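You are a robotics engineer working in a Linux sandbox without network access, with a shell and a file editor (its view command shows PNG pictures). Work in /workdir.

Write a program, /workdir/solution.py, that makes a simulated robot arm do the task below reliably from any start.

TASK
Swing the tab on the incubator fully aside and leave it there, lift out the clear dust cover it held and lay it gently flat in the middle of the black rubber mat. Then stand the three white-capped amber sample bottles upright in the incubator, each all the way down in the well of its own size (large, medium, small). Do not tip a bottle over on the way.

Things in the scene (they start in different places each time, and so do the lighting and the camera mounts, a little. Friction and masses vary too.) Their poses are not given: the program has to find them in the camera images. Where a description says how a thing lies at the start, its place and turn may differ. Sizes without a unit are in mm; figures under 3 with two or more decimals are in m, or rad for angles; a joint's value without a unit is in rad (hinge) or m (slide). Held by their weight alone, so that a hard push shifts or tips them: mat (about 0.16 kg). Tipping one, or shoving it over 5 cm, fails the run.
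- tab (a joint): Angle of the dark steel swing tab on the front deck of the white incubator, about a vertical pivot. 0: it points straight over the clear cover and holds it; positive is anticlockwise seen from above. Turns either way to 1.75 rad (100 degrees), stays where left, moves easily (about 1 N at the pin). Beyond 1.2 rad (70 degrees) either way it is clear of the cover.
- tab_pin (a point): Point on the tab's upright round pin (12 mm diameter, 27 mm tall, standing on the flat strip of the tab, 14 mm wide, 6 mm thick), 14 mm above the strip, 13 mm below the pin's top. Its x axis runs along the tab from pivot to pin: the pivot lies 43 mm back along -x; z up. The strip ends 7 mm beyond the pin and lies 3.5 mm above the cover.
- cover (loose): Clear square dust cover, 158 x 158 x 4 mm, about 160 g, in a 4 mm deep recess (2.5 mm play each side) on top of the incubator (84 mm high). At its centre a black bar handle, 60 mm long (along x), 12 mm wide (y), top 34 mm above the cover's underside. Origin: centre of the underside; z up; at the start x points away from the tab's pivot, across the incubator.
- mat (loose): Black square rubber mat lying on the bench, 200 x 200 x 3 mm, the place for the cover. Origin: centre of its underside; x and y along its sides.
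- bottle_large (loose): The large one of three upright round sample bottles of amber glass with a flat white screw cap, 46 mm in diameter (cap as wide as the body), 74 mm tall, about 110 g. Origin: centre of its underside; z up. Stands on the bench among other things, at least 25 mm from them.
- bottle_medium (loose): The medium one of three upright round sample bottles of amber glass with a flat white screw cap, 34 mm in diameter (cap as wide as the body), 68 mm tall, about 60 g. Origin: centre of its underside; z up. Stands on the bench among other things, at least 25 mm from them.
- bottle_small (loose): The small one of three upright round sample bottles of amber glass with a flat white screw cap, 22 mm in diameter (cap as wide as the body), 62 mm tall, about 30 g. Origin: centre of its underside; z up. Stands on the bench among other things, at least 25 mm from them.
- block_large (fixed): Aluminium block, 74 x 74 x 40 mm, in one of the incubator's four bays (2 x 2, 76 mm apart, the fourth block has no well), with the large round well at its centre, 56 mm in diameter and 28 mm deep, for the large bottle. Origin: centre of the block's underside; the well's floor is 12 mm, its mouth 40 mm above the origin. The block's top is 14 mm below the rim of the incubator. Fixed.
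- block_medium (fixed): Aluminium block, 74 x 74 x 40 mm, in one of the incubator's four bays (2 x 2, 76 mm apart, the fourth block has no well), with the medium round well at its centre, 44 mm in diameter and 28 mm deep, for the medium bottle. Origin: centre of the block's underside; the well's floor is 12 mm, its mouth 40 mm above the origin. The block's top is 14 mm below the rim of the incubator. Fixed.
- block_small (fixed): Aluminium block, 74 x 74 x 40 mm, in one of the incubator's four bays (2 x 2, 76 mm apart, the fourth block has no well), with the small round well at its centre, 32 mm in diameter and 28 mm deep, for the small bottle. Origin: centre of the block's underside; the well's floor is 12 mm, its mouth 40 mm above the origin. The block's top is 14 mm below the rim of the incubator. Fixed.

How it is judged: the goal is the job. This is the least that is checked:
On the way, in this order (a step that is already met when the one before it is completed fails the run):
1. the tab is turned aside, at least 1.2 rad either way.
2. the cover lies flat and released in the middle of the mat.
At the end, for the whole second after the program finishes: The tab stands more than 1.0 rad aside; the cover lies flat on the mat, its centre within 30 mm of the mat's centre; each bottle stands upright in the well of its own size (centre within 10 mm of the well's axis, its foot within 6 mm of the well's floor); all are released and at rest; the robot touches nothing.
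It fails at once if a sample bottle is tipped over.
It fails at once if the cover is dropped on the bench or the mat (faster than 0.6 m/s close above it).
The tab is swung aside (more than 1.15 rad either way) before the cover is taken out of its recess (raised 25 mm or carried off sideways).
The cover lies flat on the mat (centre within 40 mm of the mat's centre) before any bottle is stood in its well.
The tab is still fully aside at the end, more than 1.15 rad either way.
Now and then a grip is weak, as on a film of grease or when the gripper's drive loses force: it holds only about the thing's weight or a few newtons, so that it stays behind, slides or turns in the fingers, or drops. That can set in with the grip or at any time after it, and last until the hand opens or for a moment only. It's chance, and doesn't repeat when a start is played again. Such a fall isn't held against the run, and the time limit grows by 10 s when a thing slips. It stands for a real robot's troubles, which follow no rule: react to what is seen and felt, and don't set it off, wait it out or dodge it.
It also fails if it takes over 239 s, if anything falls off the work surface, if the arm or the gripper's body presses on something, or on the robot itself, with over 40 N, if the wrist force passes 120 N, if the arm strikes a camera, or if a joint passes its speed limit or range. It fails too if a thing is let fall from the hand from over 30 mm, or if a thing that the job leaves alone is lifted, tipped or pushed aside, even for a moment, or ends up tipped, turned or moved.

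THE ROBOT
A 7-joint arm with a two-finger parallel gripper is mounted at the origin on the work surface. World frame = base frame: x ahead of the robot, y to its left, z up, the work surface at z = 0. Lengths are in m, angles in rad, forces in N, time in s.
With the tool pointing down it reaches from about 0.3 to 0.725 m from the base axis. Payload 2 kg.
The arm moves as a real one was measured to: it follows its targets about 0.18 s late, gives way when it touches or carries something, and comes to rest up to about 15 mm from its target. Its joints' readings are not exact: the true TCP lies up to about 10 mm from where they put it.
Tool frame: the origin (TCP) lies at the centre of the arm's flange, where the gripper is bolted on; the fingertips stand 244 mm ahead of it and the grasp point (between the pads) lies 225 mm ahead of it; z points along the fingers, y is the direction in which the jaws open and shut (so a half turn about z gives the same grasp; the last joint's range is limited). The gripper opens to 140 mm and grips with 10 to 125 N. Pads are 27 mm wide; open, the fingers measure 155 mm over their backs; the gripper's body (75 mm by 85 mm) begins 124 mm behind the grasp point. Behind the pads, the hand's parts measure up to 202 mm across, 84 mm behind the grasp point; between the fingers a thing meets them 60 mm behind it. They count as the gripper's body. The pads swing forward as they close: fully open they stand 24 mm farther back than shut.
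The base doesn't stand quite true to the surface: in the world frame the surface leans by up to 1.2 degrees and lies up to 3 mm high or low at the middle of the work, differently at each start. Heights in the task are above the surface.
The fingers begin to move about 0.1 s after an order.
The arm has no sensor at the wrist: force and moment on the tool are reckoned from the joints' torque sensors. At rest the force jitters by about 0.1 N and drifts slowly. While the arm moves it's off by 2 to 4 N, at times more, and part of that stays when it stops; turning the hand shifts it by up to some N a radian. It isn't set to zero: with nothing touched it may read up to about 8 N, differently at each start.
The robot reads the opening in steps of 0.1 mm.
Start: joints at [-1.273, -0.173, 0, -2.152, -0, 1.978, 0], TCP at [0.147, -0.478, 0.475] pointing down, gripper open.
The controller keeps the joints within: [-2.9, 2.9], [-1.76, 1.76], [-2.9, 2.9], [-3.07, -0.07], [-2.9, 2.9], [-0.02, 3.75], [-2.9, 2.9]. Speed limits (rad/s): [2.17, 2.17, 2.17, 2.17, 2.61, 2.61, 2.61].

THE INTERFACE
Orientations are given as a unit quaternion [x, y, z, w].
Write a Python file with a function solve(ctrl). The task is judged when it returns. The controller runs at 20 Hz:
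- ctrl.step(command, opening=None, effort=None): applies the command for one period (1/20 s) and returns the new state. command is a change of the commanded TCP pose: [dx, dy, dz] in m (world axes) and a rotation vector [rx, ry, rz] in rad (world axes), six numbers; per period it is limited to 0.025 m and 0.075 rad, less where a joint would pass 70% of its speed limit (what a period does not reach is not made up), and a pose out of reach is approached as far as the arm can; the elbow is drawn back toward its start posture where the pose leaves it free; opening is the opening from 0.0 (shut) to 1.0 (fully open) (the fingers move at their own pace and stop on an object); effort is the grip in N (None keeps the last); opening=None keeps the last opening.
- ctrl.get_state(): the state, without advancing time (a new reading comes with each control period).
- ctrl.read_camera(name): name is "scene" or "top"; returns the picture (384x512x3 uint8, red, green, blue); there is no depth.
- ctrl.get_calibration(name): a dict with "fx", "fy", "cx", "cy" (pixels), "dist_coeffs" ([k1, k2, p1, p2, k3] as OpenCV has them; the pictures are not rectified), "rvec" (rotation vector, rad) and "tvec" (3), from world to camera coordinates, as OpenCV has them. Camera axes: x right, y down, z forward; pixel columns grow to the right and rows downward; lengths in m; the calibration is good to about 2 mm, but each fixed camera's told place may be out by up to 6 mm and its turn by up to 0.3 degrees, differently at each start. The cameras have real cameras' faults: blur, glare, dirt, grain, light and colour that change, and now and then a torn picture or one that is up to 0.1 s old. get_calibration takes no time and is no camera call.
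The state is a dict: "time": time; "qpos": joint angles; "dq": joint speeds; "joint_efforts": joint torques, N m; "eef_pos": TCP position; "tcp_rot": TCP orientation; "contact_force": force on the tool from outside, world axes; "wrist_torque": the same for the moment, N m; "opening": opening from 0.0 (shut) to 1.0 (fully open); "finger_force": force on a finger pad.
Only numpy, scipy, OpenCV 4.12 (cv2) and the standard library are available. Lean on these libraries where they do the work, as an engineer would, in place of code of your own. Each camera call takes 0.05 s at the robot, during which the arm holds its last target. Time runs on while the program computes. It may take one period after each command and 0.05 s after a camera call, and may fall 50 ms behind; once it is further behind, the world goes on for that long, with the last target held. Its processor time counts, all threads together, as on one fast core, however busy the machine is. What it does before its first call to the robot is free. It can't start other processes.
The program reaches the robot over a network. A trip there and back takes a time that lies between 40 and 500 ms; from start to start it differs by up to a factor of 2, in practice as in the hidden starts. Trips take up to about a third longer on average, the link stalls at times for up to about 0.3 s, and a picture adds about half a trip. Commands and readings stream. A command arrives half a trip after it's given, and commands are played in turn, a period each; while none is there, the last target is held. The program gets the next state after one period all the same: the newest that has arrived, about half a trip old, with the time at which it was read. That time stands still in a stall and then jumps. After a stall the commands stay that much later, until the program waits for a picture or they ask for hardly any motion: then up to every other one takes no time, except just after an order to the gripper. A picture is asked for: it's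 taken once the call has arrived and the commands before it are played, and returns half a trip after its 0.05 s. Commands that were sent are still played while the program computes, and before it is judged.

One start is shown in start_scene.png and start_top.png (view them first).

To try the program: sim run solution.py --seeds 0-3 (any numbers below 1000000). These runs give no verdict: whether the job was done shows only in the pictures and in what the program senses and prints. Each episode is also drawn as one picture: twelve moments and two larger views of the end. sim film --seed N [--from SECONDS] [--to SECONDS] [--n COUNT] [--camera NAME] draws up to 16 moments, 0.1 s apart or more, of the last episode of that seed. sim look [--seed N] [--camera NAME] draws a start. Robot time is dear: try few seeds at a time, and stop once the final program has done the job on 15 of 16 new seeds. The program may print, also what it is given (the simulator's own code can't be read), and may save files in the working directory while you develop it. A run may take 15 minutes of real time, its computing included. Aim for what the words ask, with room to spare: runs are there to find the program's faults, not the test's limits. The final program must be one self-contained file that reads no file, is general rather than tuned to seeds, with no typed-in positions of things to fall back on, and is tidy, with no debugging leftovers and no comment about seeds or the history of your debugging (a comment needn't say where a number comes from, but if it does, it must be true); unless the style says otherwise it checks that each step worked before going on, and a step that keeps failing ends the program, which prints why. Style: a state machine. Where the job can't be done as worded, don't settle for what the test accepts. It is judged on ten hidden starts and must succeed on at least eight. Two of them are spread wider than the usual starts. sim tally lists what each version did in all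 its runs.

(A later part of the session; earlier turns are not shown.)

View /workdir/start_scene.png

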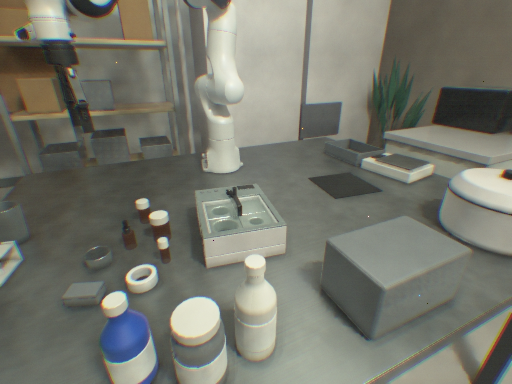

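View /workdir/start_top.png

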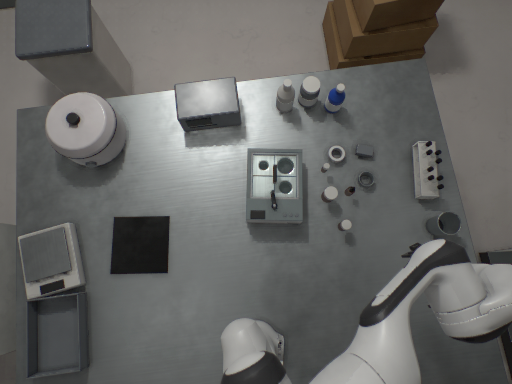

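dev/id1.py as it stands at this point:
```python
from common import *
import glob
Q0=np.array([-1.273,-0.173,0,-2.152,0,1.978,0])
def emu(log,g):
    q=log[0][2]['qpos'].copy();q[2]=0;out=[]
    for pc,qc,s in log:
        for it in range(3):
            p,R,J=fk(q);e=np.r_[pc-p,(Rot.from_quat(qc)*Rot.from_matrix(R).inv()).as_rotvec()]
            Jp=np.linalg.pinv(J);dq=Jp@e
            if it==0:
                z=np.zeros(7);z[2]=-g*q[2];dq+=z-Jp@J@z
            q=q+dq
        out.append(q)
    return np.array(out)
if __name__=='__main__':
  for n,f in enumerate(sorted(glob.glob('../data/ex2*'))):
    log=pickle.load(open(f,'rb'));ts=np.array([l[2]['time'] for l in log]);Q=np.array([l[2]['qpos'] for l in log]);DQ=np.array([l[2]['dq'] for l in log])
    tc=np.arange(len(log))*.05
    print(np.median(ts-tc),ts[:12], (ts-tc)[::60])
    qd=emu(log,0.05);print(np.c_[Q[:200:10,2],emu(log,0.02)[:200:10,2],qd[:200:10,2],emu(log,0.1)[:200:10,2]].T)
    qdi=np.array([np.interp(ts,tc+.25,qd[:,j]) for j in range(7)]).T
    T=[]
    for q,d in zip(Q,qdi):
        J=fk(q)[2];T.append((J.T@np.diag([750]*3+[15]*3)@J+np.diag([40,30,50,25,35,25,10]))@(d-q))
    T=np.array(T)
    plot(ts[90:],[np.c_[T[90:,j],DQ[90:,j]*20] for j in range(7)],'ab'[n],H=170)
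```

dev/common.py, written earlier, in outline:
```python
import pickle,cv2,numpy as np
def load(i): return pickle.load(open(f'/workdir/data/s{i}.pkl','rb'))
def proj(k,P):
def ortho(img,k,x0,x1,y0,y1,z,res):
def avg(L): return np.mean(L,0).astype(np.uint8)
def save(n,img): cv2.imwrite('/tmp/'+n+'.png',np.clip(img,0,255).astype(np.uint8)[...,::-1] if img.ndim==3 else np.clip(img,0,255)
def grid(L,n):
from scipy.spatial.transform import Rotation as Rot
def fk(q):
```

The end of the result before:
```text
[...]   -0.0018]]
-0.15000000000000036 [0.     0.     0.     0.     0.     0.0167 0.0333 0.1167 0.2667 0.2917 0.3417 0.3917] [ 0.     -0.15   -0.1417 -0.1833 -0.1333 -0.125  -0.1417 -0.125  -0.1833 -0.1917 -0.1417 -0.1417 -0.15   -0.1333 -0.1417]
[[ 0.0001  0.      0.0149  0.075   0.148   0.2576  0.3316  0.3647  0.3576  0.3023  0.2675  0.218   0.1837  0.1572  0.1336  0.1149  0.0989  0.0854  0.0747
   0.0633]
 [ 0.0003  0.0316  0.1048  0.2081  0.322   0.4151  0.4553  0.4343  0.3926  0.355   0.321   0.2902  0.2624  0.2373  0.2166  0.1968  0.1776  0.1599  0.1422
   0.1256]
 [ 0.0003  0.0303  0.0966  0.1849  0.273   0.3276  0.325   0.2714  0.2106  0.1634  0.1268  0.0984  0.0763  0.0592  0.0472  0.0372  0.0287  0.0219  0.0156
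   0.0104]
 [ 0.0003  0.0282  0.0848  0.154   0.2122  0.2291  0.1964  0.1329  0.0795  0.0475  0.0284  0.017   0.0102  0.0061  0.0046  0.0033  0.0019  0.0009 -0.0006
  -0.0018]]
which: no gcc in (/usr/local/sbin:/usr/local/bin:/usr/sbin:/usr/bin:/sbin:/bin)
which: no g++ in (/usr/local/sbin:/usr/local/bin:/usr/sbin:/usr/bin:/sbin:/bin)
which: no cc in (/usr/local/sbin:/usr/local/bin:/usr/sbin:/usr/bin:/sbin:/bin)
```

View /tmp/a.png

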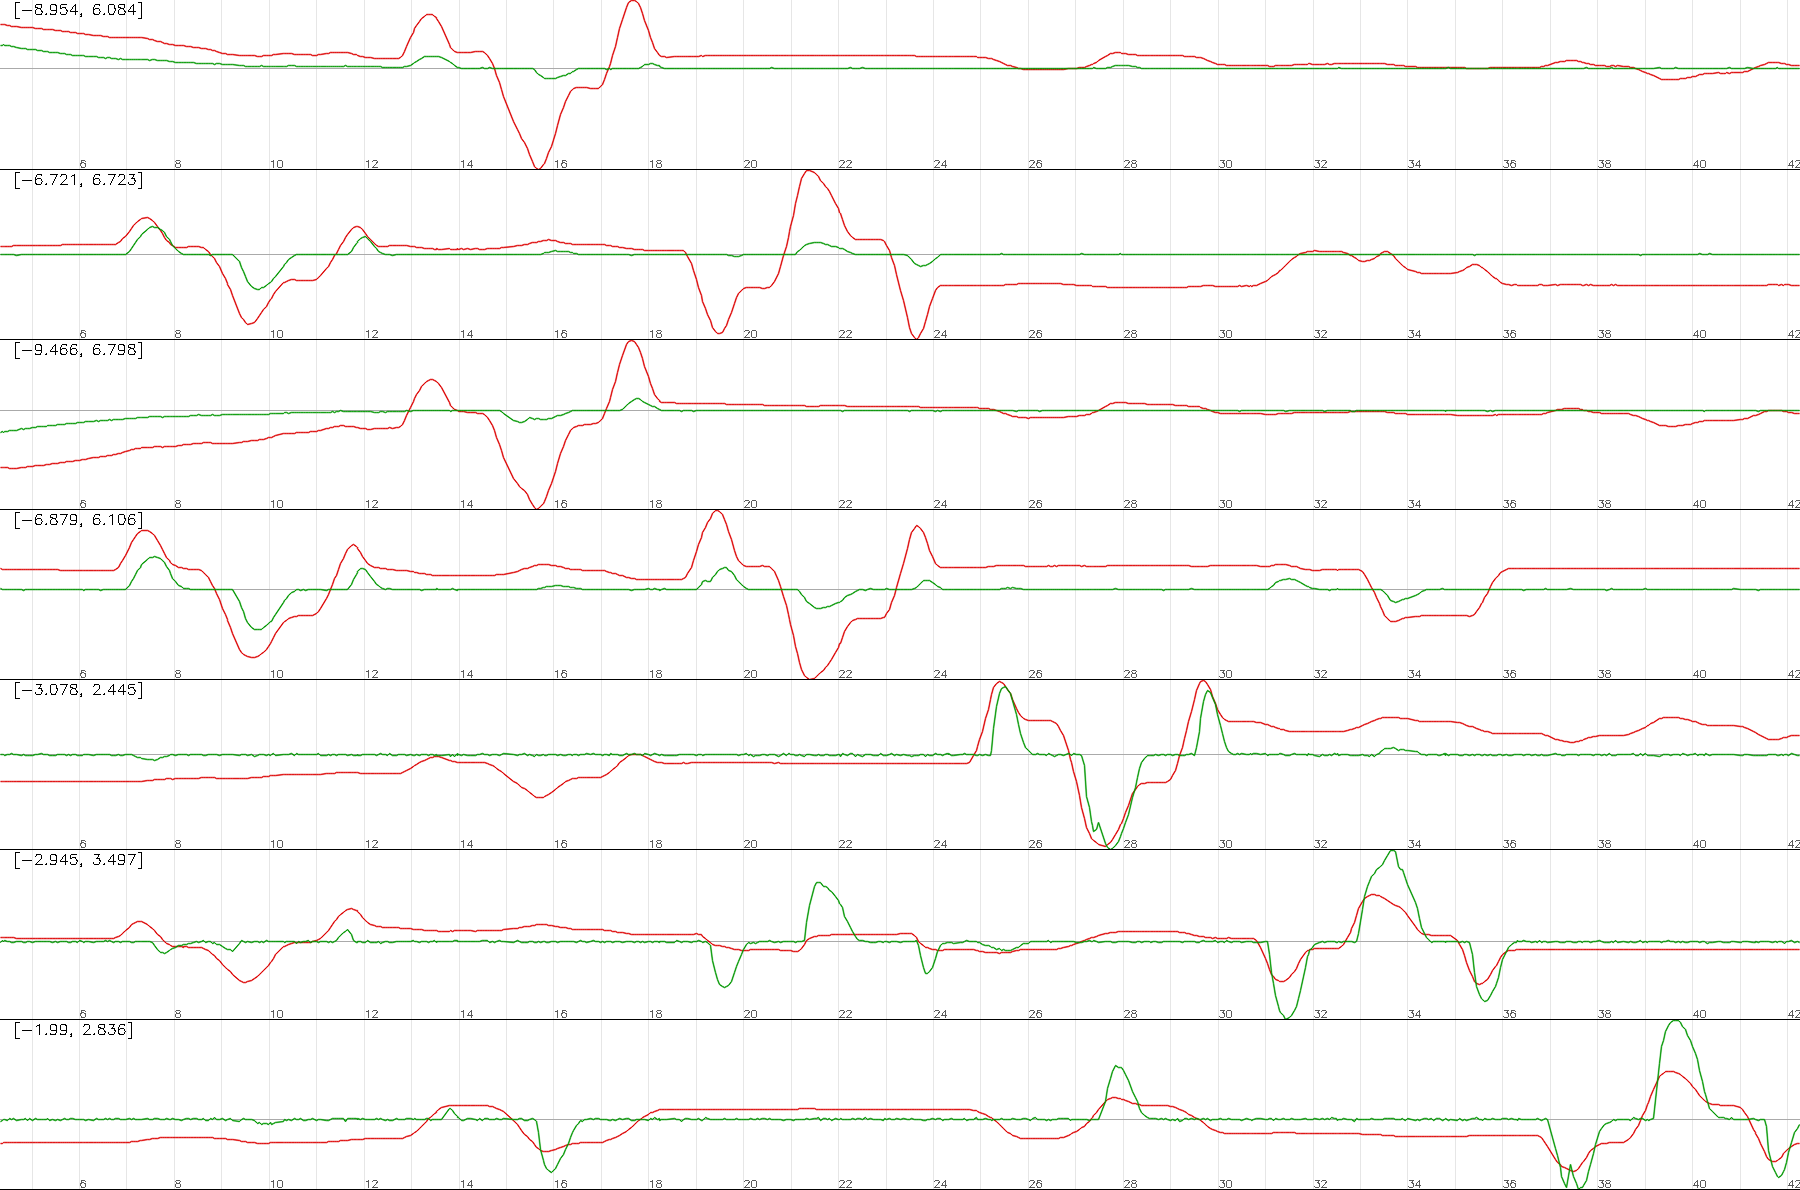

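```bash
cd /workdir/dev; cat > id2.py <<'E'
from id1 import *
from scipy.optimize import least_squares
import sys
names=['kr']+['kq']*7+['dx','dr']+['dq']*7+['f']*7+['b']*7+['m','arm','delay']
x0=np.r_[15,40,30,50,25,35,25,10,37,2,4,6,5,5,3,2,1,1.2,1.5,1,1.8,.9,.3,.5,[0]*7,4,.2,.25]
def simulate(X,D):
    tc,qd,Js,q0=D;B=len(X);h=0.025;n=len(tc)*2
    q=np.tile(q0,(B,1));v=np.zeros((B,7));out=[]
    I=np.eye(7)
    for i in range(n):
        J=Js[i];A=J[:3].T@J[:3];C=J[3:].T@J[3:]
        Kp=750*A+X[:,0,None,None]*C+X[:,1:8,None]*I;Kd=X[:,8,None,None]*A+X[:,9,None,None]*C+X[:,10:17,None]*I
        M=X[:,31,None,None]*A+X[:,32,None,None]*I
        u=np.clip((i*h+h-X[:,33])/.05,0,len(tc)-1.001);k=u.astype(int);d=qd[k]+(u-k)[:,None]*(qd[k+1]-qd[k])
        H=M/h+Kd+h*Kp;r=np.einsum('bij,bj->bi',M,v)/h+np.einsum('bij,bj->bi',Kp,d-q)+X[:,24:31]
        for it in range(8):
            for j in range(7):
                w=r[:,j]-(H[:,j]*v).sum(1)+H[:,j,j]*v[:,j];v[:,j]=np.sign(w)*np.maximum(abs(w)-X[:,17+j],0)/H[:,j,j]
        q=q+h*v;out.append(q)
    return np.array(out)
f=sorted(glob.glob('../data/ex2*'))[int(sys.argv[1])]
log=pickle.load(open(f,'rb'));ts=np.array([l[2]['time'] for l in log]);Q=np.array([l[2]['qpos'] for l in log]);tc=np.arange(len(log))*.05
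tt=(np.arange(len(tc)*2)+1)*.025;Qi=np.array([np.interp(tt,ts,Q[:,j]) for j in range(7)]).T;Js=np.array([fk(q)[2] for q in Qi])
for g in [float(sys.argv[2])]:
    D=(tc,emu(log,g),Js,Q[0]);w=np.where(tt<5,.1,1)[:,None,None]*(tt<ts[-1])[:,None,None]
    sc=np.maximum(abs(x0),.3)
    def res(X):
        e=(simulate(X,D)-Qi[:,None])*w
        e2=np.einsum('tij,tbj->tbi',Js[:,:3],e)*3
        return np.c_[np.concatenate([e,e2],2)[::2].transpose(1,0,2).reshape(len(X),-1)*1e3,(X-x0)/sc*15]
    def jac(x):
        X=np.vstack([x,x+np.diag(sc*.01)]);r=res(X);return ((r[1:]-r[0])/(sc*.01)[:,None]).T
    o=least_squares(lambda x:res(x[None])[0],x0,jac,x_scale=sc,max_nfev=15,loss='soft_l1',f_scale=3)
    x=o.x;print(f,g,o.cost,'\nkr',x[0],'kq',x[1:8],'d',x[8:17],'\nf',x[17:24],'b',x[24:31],x[31:])
    S=simulate(x[None],D)[:,0];print('rms',(S-Qi)[200:].std(0)*1e3)
    plot(tt[200:],[np.c_[Qi[200:,j],S[200:,j]]-Qi[200,j] for j in range(7)],'id'+sys.argv[1],H=150)
E
export OMP_NUM_THREADS=1; for a in "0 0.03" "1 0.03" ; do python3 id2.py $a & done; wait
```

View /tmp/id0.png

```text
../data/ex2_977.pkl 0.03 19107.432105068845 
kr 37.16048951319886 kq [ 73.8008  38.1174 144.3682  37.2855  45.0601  38.4866  18.2061] d [93.8853  4.5709 -6.367  11.9444 -1.2746  9.7268  4.0122  3.3502  1.1428] 
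f [1.225  1.7341 0.0157 1.9865 1.6729 0.7755 1.1479] b [ 0.4261  0.9055  0.2047  0.2232  0.0391 -0.0917  0.3487] [3.7606 0.0941 0.3995]
rms [6.7572 1.089  7.1021 1.3619 0.8298 2.423  1.0445]
../data/ex2_14419.pkl 0.03 19669.054568547377 
kr 43.17822584151654 kq [ 69.7311  35.7271 153.7679  38.8727  47.1632  35.5921  20.7039] d [114.2458   6.0163  -5.7529   9.5216  -3.0147  10.2904   4.3304   1.0935   2.9691] 
f [1.3717 1.7298 0.8075 1.9947 1.8368 0.7683 1.2892] b [ 0.5094  0.9086 -0.1395  0.2046  0.0346 -0.1076  0.3918] [4.7702 0.0985 0.3885]
rms [7.1978 1.0974 7.5015 1.2359 0.9586 1.1753 1.3674]
scipy/optimize/_lsq/least_squares.py:235: RuntimeWarning: overflow encountered in square
  z = (f / f_scale) ** 2
```

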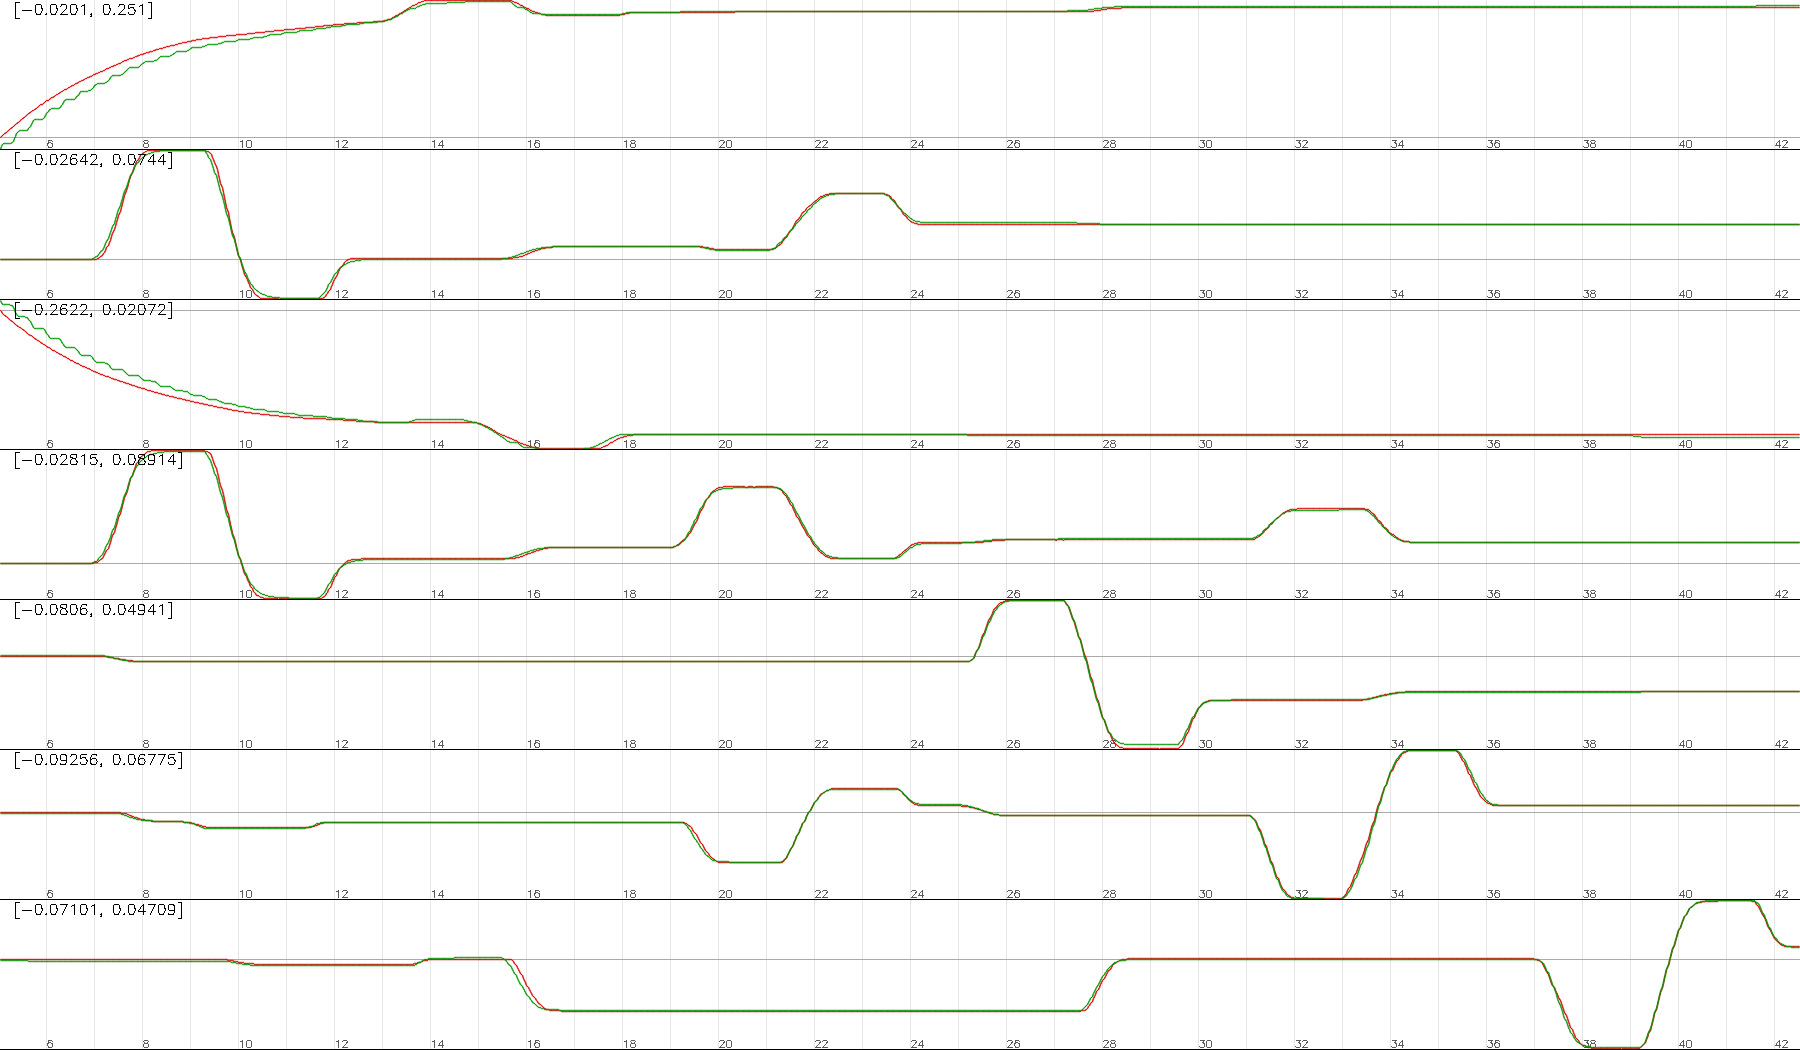

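```bash
cd /workdir/dev; sed -i 's/750\*A/400*A/; s/^x0=.*/x0=np.r_[15,40,30,50,25,35,25,10,37,2,4,6,5,5,3,2,1,.7,.9,.6,1.05,.9,.4,.6,0,.45,0,.1,0,0,.2,2,.1,.38]/; s/(X-x0)\/sc\*15/(X-x0)\/sc*40/; s/max_nfev=15/max_nfev=20/' id2.py; export OMP_NUM_THREADS=1; for a in "0 0.027" "0 0.03" "0 0.033" "0 0.036" ; do python3 id2.py $a 2>/dev/null & done; wait
```

```text
../data/ex2_14419.pkl 0.033 7776.89567619425 
kr 17.683102629883233 kq [67.8617 22.609  83.8547 21.2648 30.489  21.8456 10.0741] d [63.061   2.2403 -3.9982  5.6958 -2.431   5.6037  3.4151  0.9994  1.554 ] 
f [0.9795 0.9595 0.6518 1.1048 0.9737 0.4205 0.5823] b [ 0.1505  0.4765  0.0688  0.1356 -0.0334 -0.0456  0.1688] [2.746  0.086  0.3972]
rms [2.415  0.995  2.6257 1.0446 0.5655 1.2248 1.0756]
../data/ex2_14419.pkl 0.03 19488.29269752543 
kr 20.301631404335573 kq [ 34.8923  21.1968 143.5231  21.3191  30.7705  20.8342  10.5666] d [75.817   3.4467 -5.8837  5.6877 -0.9182  6.0381  3.4662  1.2431  1.4804] 
f [0.6918 0.9454 0.4405 1.0872 1.0527 0.4203 0.6361] b [ 0.2203  0.4805  0.094   0.122   0.0022 -0.0496  0.1892] [2.7092 0.1768 0.3688]
rms [6.5576 1.1733 7.0763 1.2428 0.788  1.257  1.3755]
../data/ex2_14419.pkl 0.036 3653.81521687384 
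kr 15.143985913492736 kq [44.4046 24.1617 48.3827 21.9049 30.8063 22.8056  9.7386] d [39.8513  1.1642 -0.6626  5.5026  0.237   5.1448  2.8736  0.137   1.2896] 
f [0.843  0.9919 0.676  1.1307 0.9172 0.4262 0.5274] b [ 0.1014  0.4784  0.1151  0.1473 -0.0638 -0.044   0.1434] [ 3.6528 -0.0054  0.4378]
rms [0.6086 0.7019 0.9656 0.7184 0.5894 1.1778 0.9719]
```

```bash
cd /workdir/dev; export OMP_NUM_THREADS=1; for a in "0 0.038" "0 0.04" "1 0.038" "1 0.04" ; do python3 id2.py $a 2>/dev/null & done; wait
```

```text
../data/ex2_977.pkl 0.038 3013.427548194735 
kr 14.664706269827125 kq [32.7842 24.821  37.9891 21.5219 29.2531 25.3713 10.6181] d [22.3732  1.1569  3.858   7.5394  5.0645  5.2309  2.8739  1.8961  0.9718] 
f [0.6828 0.9953 0.6201 1.1398 0.8671 0.4615 0.5441] b [ 0.0342  0.4845  0.1239  0.1575 -0.0671 -0.0398  0.1397] [2.2781 0.053  0.4351]
rms [0.6413 0.7627 0.5669 1.006  0.4896 2.2984 0.9436]
../data/ex2_14419.pkl 0.04 3963.7868420757536 
kr 14.297516417026637 kq [25.8975 24.8448 35.9633 22.5925 29.1342 23.8619  9.5448] d [27.9145  1.1562  4.4511  6.0062  9.5046  5.1938  2.6264  0.0397  1.0562] 
f [0.6908 1.0028 0.598  1.1561 0.8465 0.4366 0.5089] b [ 0.0941  0.4782  0.1953  0.1564 -0.0798 -0.0435  0.1344] [ 2.1784 -0.0249  0.4471]
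rms [1.3227 0.6927 1.1328 0.7122 0.666  1.2084 0.9879]
../data/ex2_977.pkl 0.04 3750.9714954098135 
kr 14.678921148222981 kq [23.5169 25.1366 30.4568 21.6693 27.3363 25.4987 10.7935] d [18.9695  1.0046  4.6928  7.6686  7.9608  5.1979  2.766   1.8696  0.9557] 
f [0.5894 0.9998 0.5291 1.1447 0.8161 0.4627 0.5516] b [ 0.0281  0.4849  0.1266  0.1593 -0.0682 -0.0398  0.1416] [2.0864 0.0324 0.4396]
rms [1.1705 0.7539 1.1297 0.9967 0.5079 2.2948 0.8972]
../data/ex2_14419.pkl 0.038 3316.069013079849 
kr 13.972681568696814 kq [38.1673 24.7973 43.2842 22.5046 30.1055 23.6805  9.3949] d [30.828   1.1271  3.7559  5.8902  5.3384  5.1483  2.6373  0.036   1.0591] 
f [0.8056 1.0023 0.7022 1.1532 0.8714 0.4311 0.4981] b [ 0.0933  0.4777  0.1834  0.1566 -0.0763 -0.0419  0.1322] [ 2.6016 -0.0274  0.4456]
rms [0.7883 0.6915 0.8539 0.6987 0.636  1.1986 0.983 ]
```

```bash
cd /workdir/dev; python3 -c "
from common import *
L=[];M=[]
for i in range(24):
    d=load(i);o=ortho(avg(d['top']),d['top_cal'],0.2,0.76,-0.6,-0.08,0.068,0.0015);cv2.putText(o,str(i),(3,20),0,.7,(255,255,0),2);L.append(o)
    o=cv2.resize(avg(d['scene'])[160:330,50:270],None,fx=2.2,fy=2.2,interpolation=cv2.INTER_CUBIC);cv2.putText(o,str(i),(3,20),0,.7,(255,255,0),2);M.append(o)
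save('a',grid(L,6));save('b',grid(M,5))
"
```

View /tmp/a.png

View /tmp/b.png

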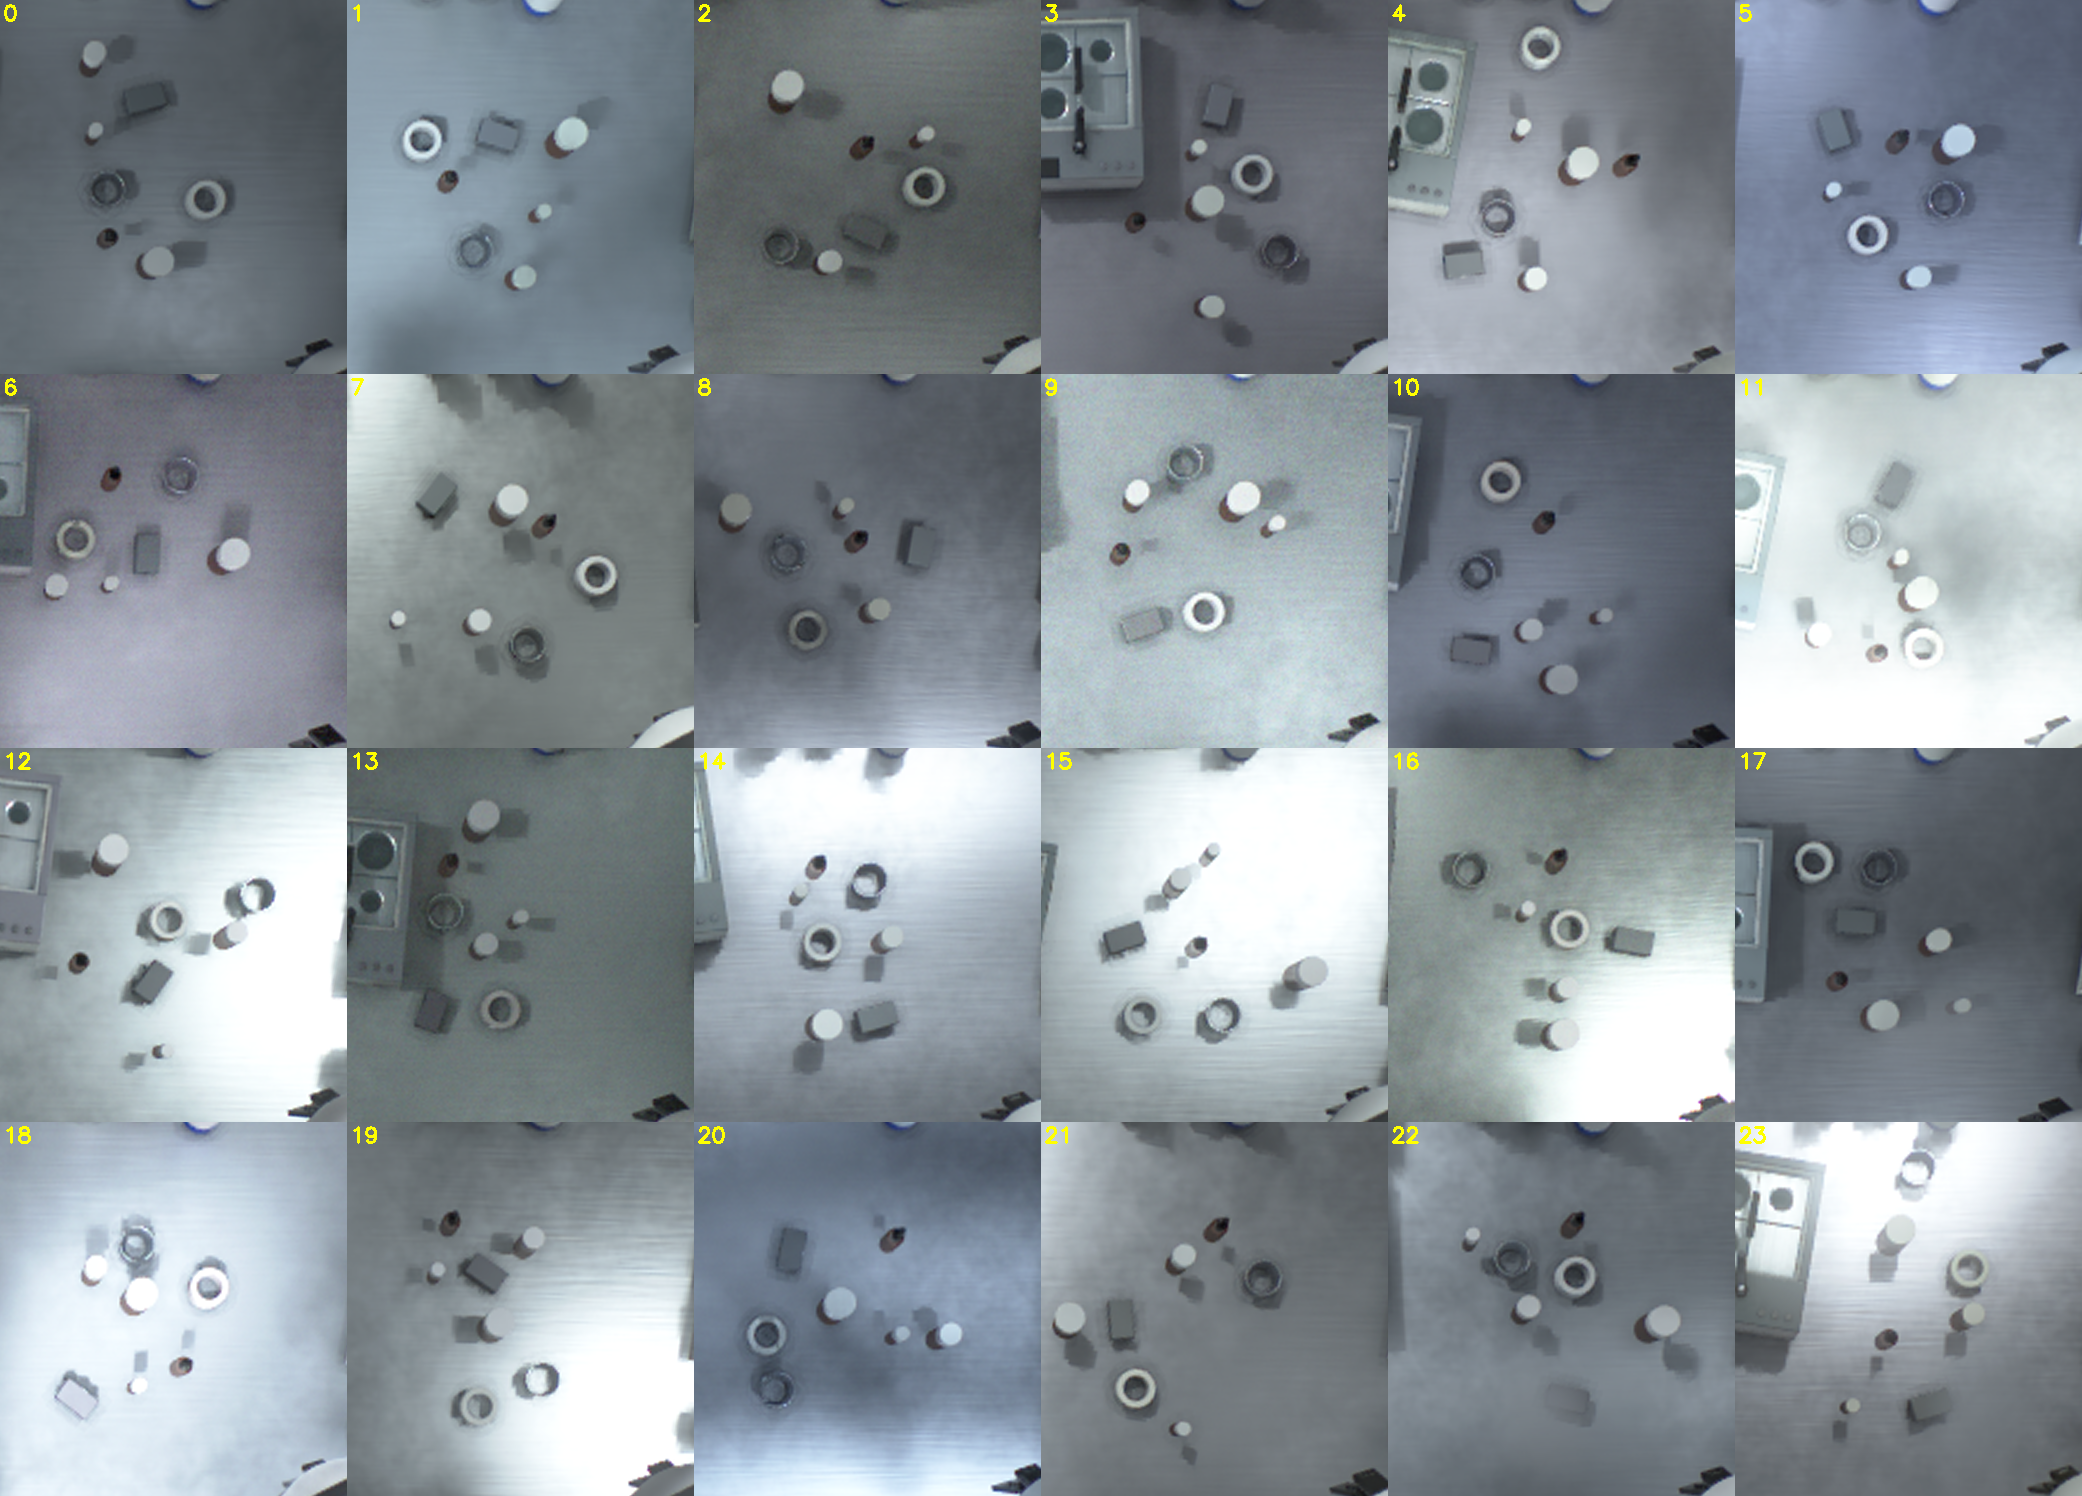

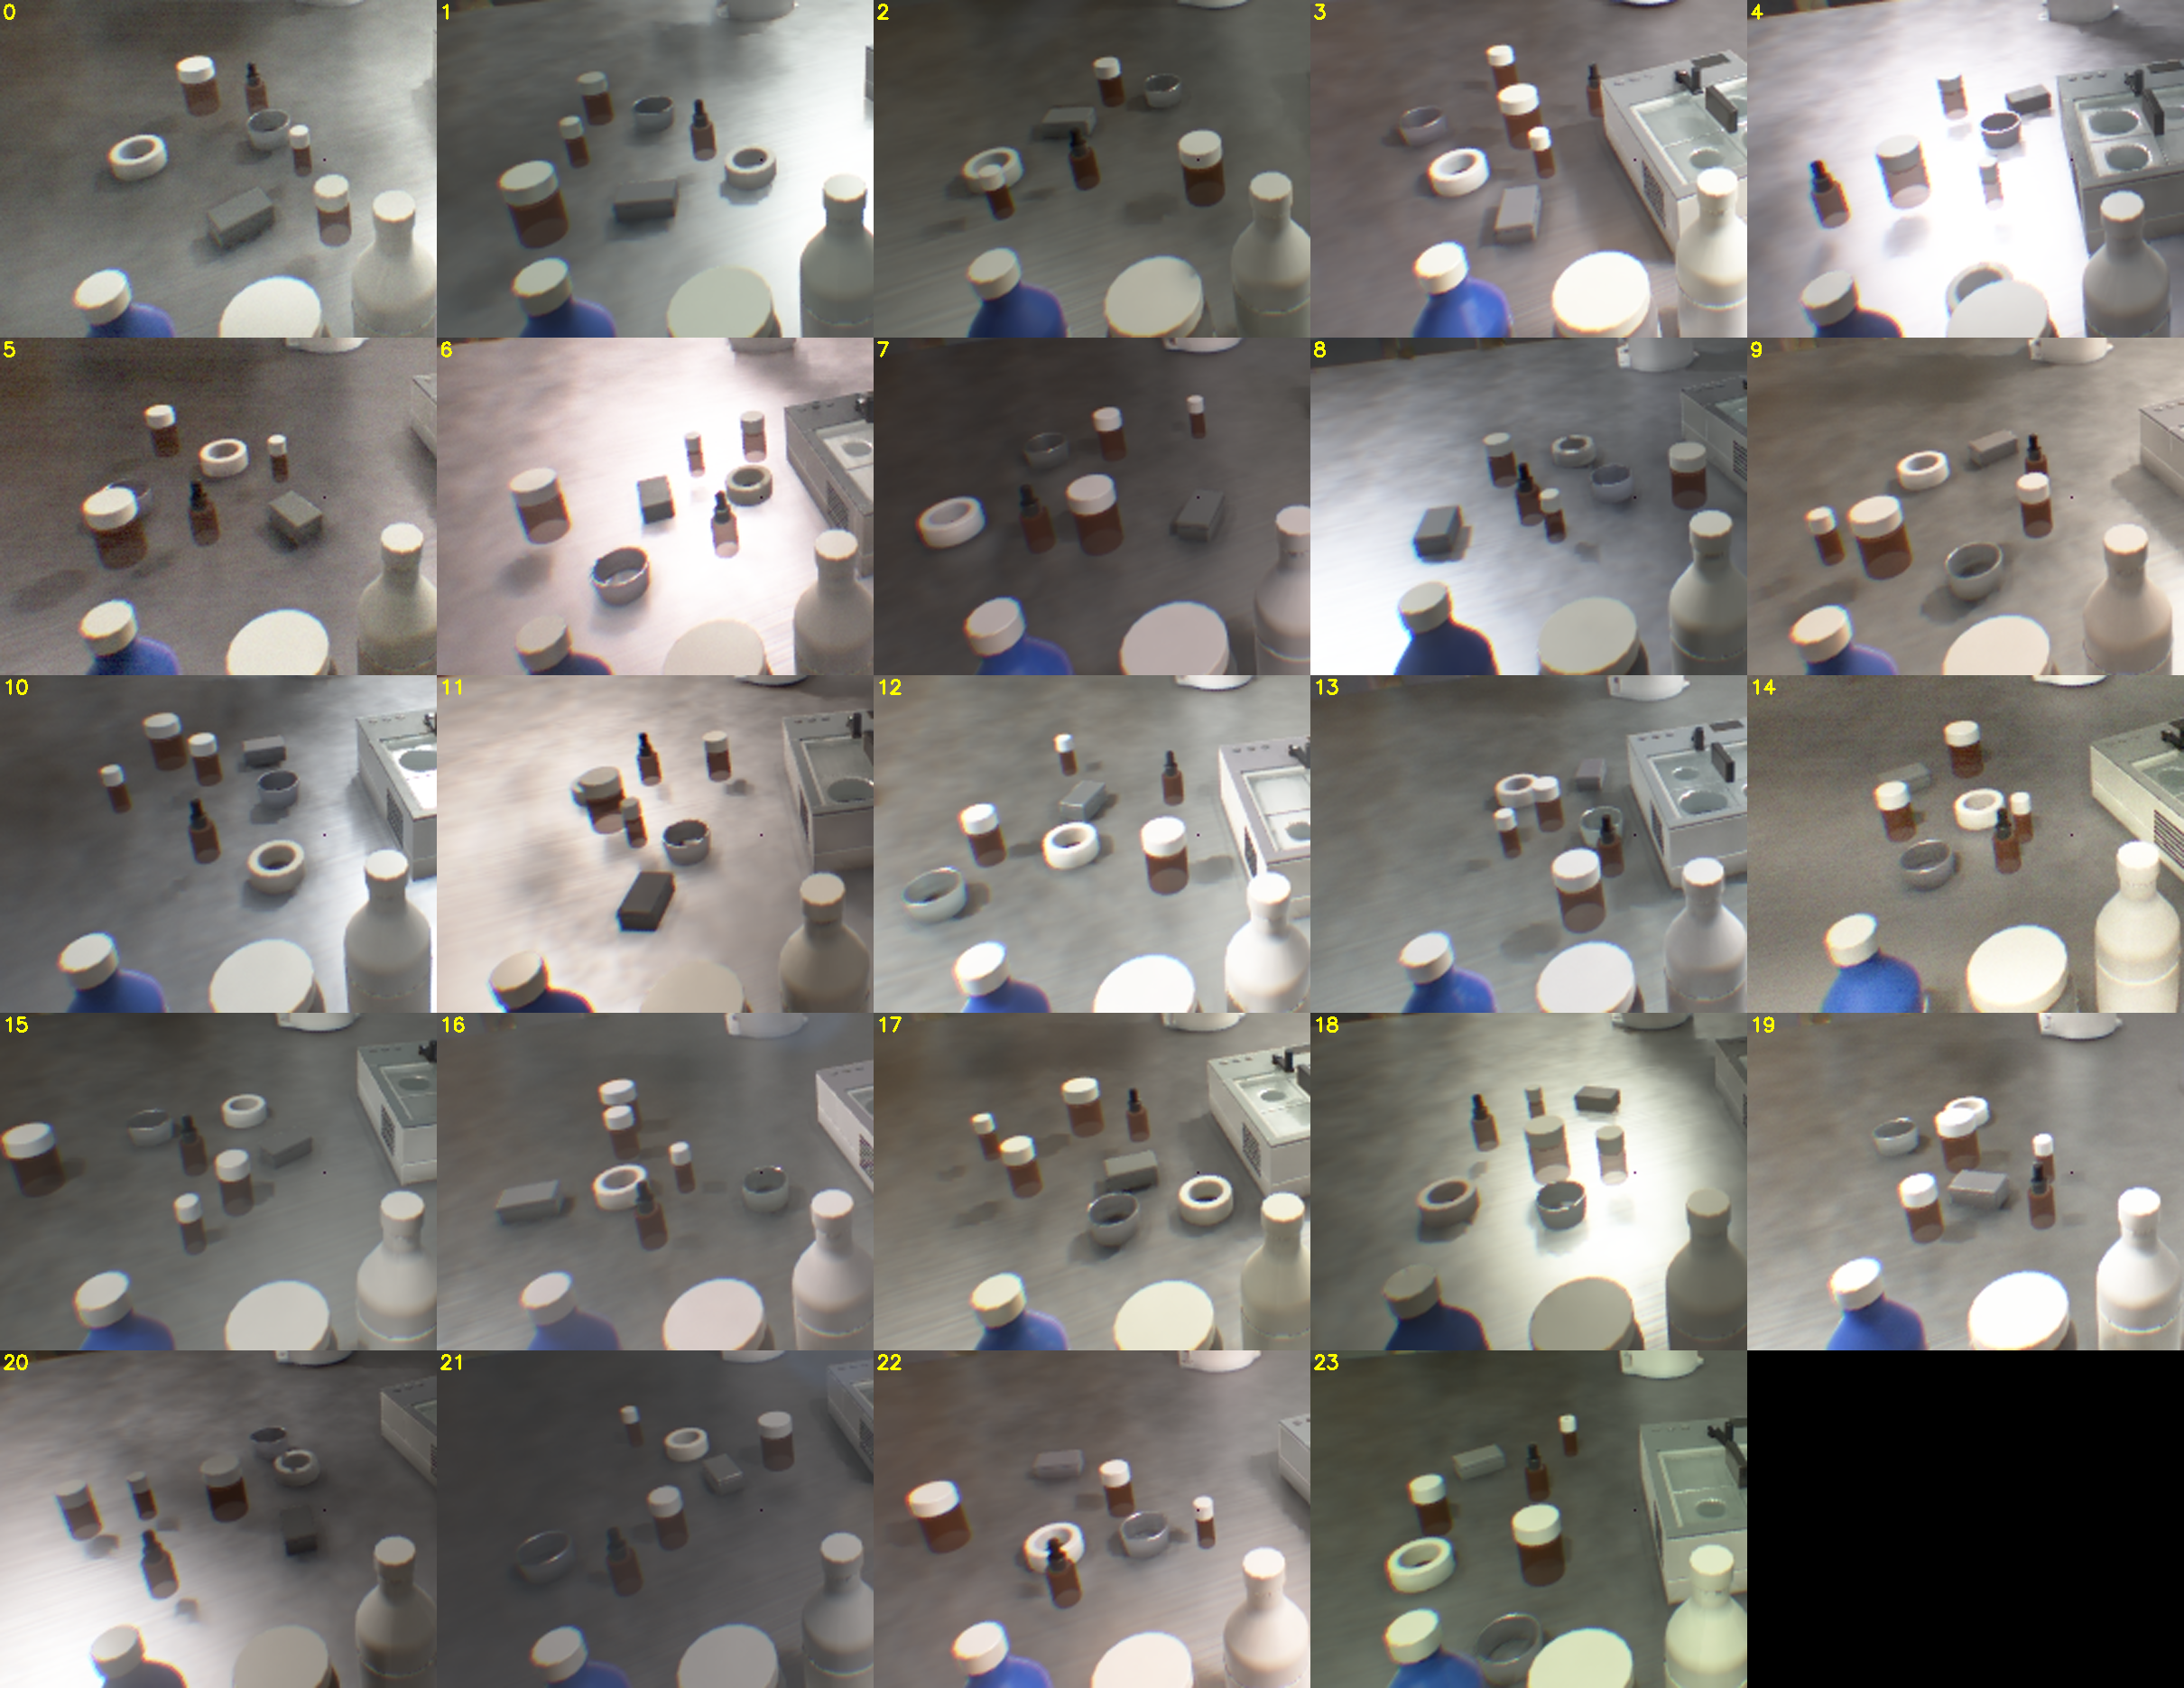

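```bash
cd /workdir/dev; cat > inc1.py <<'E'
from common import *
def local(img,k,pose,z,res,box=(-.18,.12,-.12,.12)):
    X,Y=np.meshgrid(np.arange(box[1],box[0],-res),np.arange(box[3],box[2],-res),indexing='ij')
    c,s=np.cos(pose[2]),np.sin(pose[2])
    uv=proj(k,np.stack([pose[0]+c*X-s*Y,pose[1]+s*X+c*Y,0*X+z],-1)).astype(np.float32)
    return cv2.remap(img,uv[...,0],uv[...,1],cv2.INTER_CUBIC)
def hp(g): 
    g=np.log(g+20);return g-cv2.GaussianBlur(g,(0,0),4)
if __name__=='__main__':
  from scipy.optimize import minimize
  D=[load(i) for i in range(24)];G=[hp(np.mean(d['top'],(0,3)).astype(np.float32)) for d in D]
  box=(-.16,.1,-.1,.1)
  T=local(G[20],D[20]['top_cal'],(0.556,0.062,0),.084,.002,box);P=[]
  for d,g in zip(D,G):
    best=(-1,)
    for a in np.arange(-.4,.41,.04):
        o=local(g,d['top_cal'],(0.55,0,a),.084,.002,(-.35,.3,-.4,.4));r=cv2.matchTemplate(o,T,cv2.TM_CCOEFF_NORMED);_,m,_,(j,i)=cv2.minMaxLoc(r)
        x,y=.3-i*.002-.1,.4-j*.002-.1
        if m>best[0]: best=(m,.55+np.cos(a)*x-np.sin(a)*y,np.sin(a)*x+np.cos(a)*y,a)
    P.append(best[1:])
  for it in range(3):
    for i,(d,g) in enumerate(zip(D,G)):
        f=lambda p:-np.corrcoef(local(g,d['top_cal'],P[i]+p*[.002,.002,.02],.084,.002,box).ravel(),T.ravel())[0,1]
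        o=minimize(f,np.zeros(3),method='Nelder-Mead',options=dict(initial_simplex=np.vstack([np.zeros(3),np.eye(3)]),xatol=.02));P[i]=P[i]+o.x*[.002,.002,.02]
    T=np.mean([local(g,d['top_cal'],p,.084,.002,box) for d,g,p in zip(D,G,P)],0)
  print(np.array(P));np.save('P.npy',P)
  L=[local(avg(d['top']),d['top_cal'],p,.084,.001) for d,p in zip(D,P)];save('a',grid(L,8))
  A=np.mean([local(np.mean(d['top'],0).astype(np.float32),d['top_cal'],p,.084,.00025) for d,p in zip(D,P)],0)*1.6-60
  A=np.clip(A,0,255).astype(np.uint8)
  for x in range(-170,120,10): cv2.putText(A,'- %d'%x,(0,(120-x)*4+4),0,.4,(255,255,0))
  for y in range(-110,120,10): cv2.line(A,((120-y)*4,0),((120-y)*4,8),(255,255,0));cv2.putText(A,'%d'%y,((120-y)*4-10,22),0,.35,(255,255,0))
  save('b',A)
E
python3 inc1.py
```

View /tmp/a.png

View /tmp/b.png

```text
[[ 0.5935  0.0945 -0.2085]
 [ 0.586   0.1411  0.1634]
 [ 0.592   0.0986 -0.1715]
 [ 0.6427 -0.1319  0.012 ]
 [ 0.6143 -0.1008 -0.1881]
 [ 0.5804  0.0759 -0.0994]
 [ 0.6273 -0.037  -0.0564]
 [ 0.5519  0.1224 -0.1142]
 [ 0.529   0.0259  0.102 ]
 [ 0.6369  0.0578  0.0909]
 [ 0.6098 -0.0214 -0.1571]
 [ 0.5531 -0.0422 -0.1945]
 [ 0.6287 -0.0624 -0.1482]
 [ 0.5711 -0.0793 -0.1066]
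 [ 0.6254 -0.0122  0.1389]
 [ 0.5342  0.0074 -0.1911]
 [ 0.6045  0.011  -0.0788]
 [ 0.5436 -0.0353 -0.0682]
 [ 0.5306  0.0636 -0.1702]
 [ 0.5262  0.1507 -0.1819]
 [ 0.5557  0.062   0.0008]
 [ 0.5262  0.0871 -0.1754]
 [ 0.632   0.0405  0.0415]
 [ 0.6116 -0.102  -0.1701]]
```

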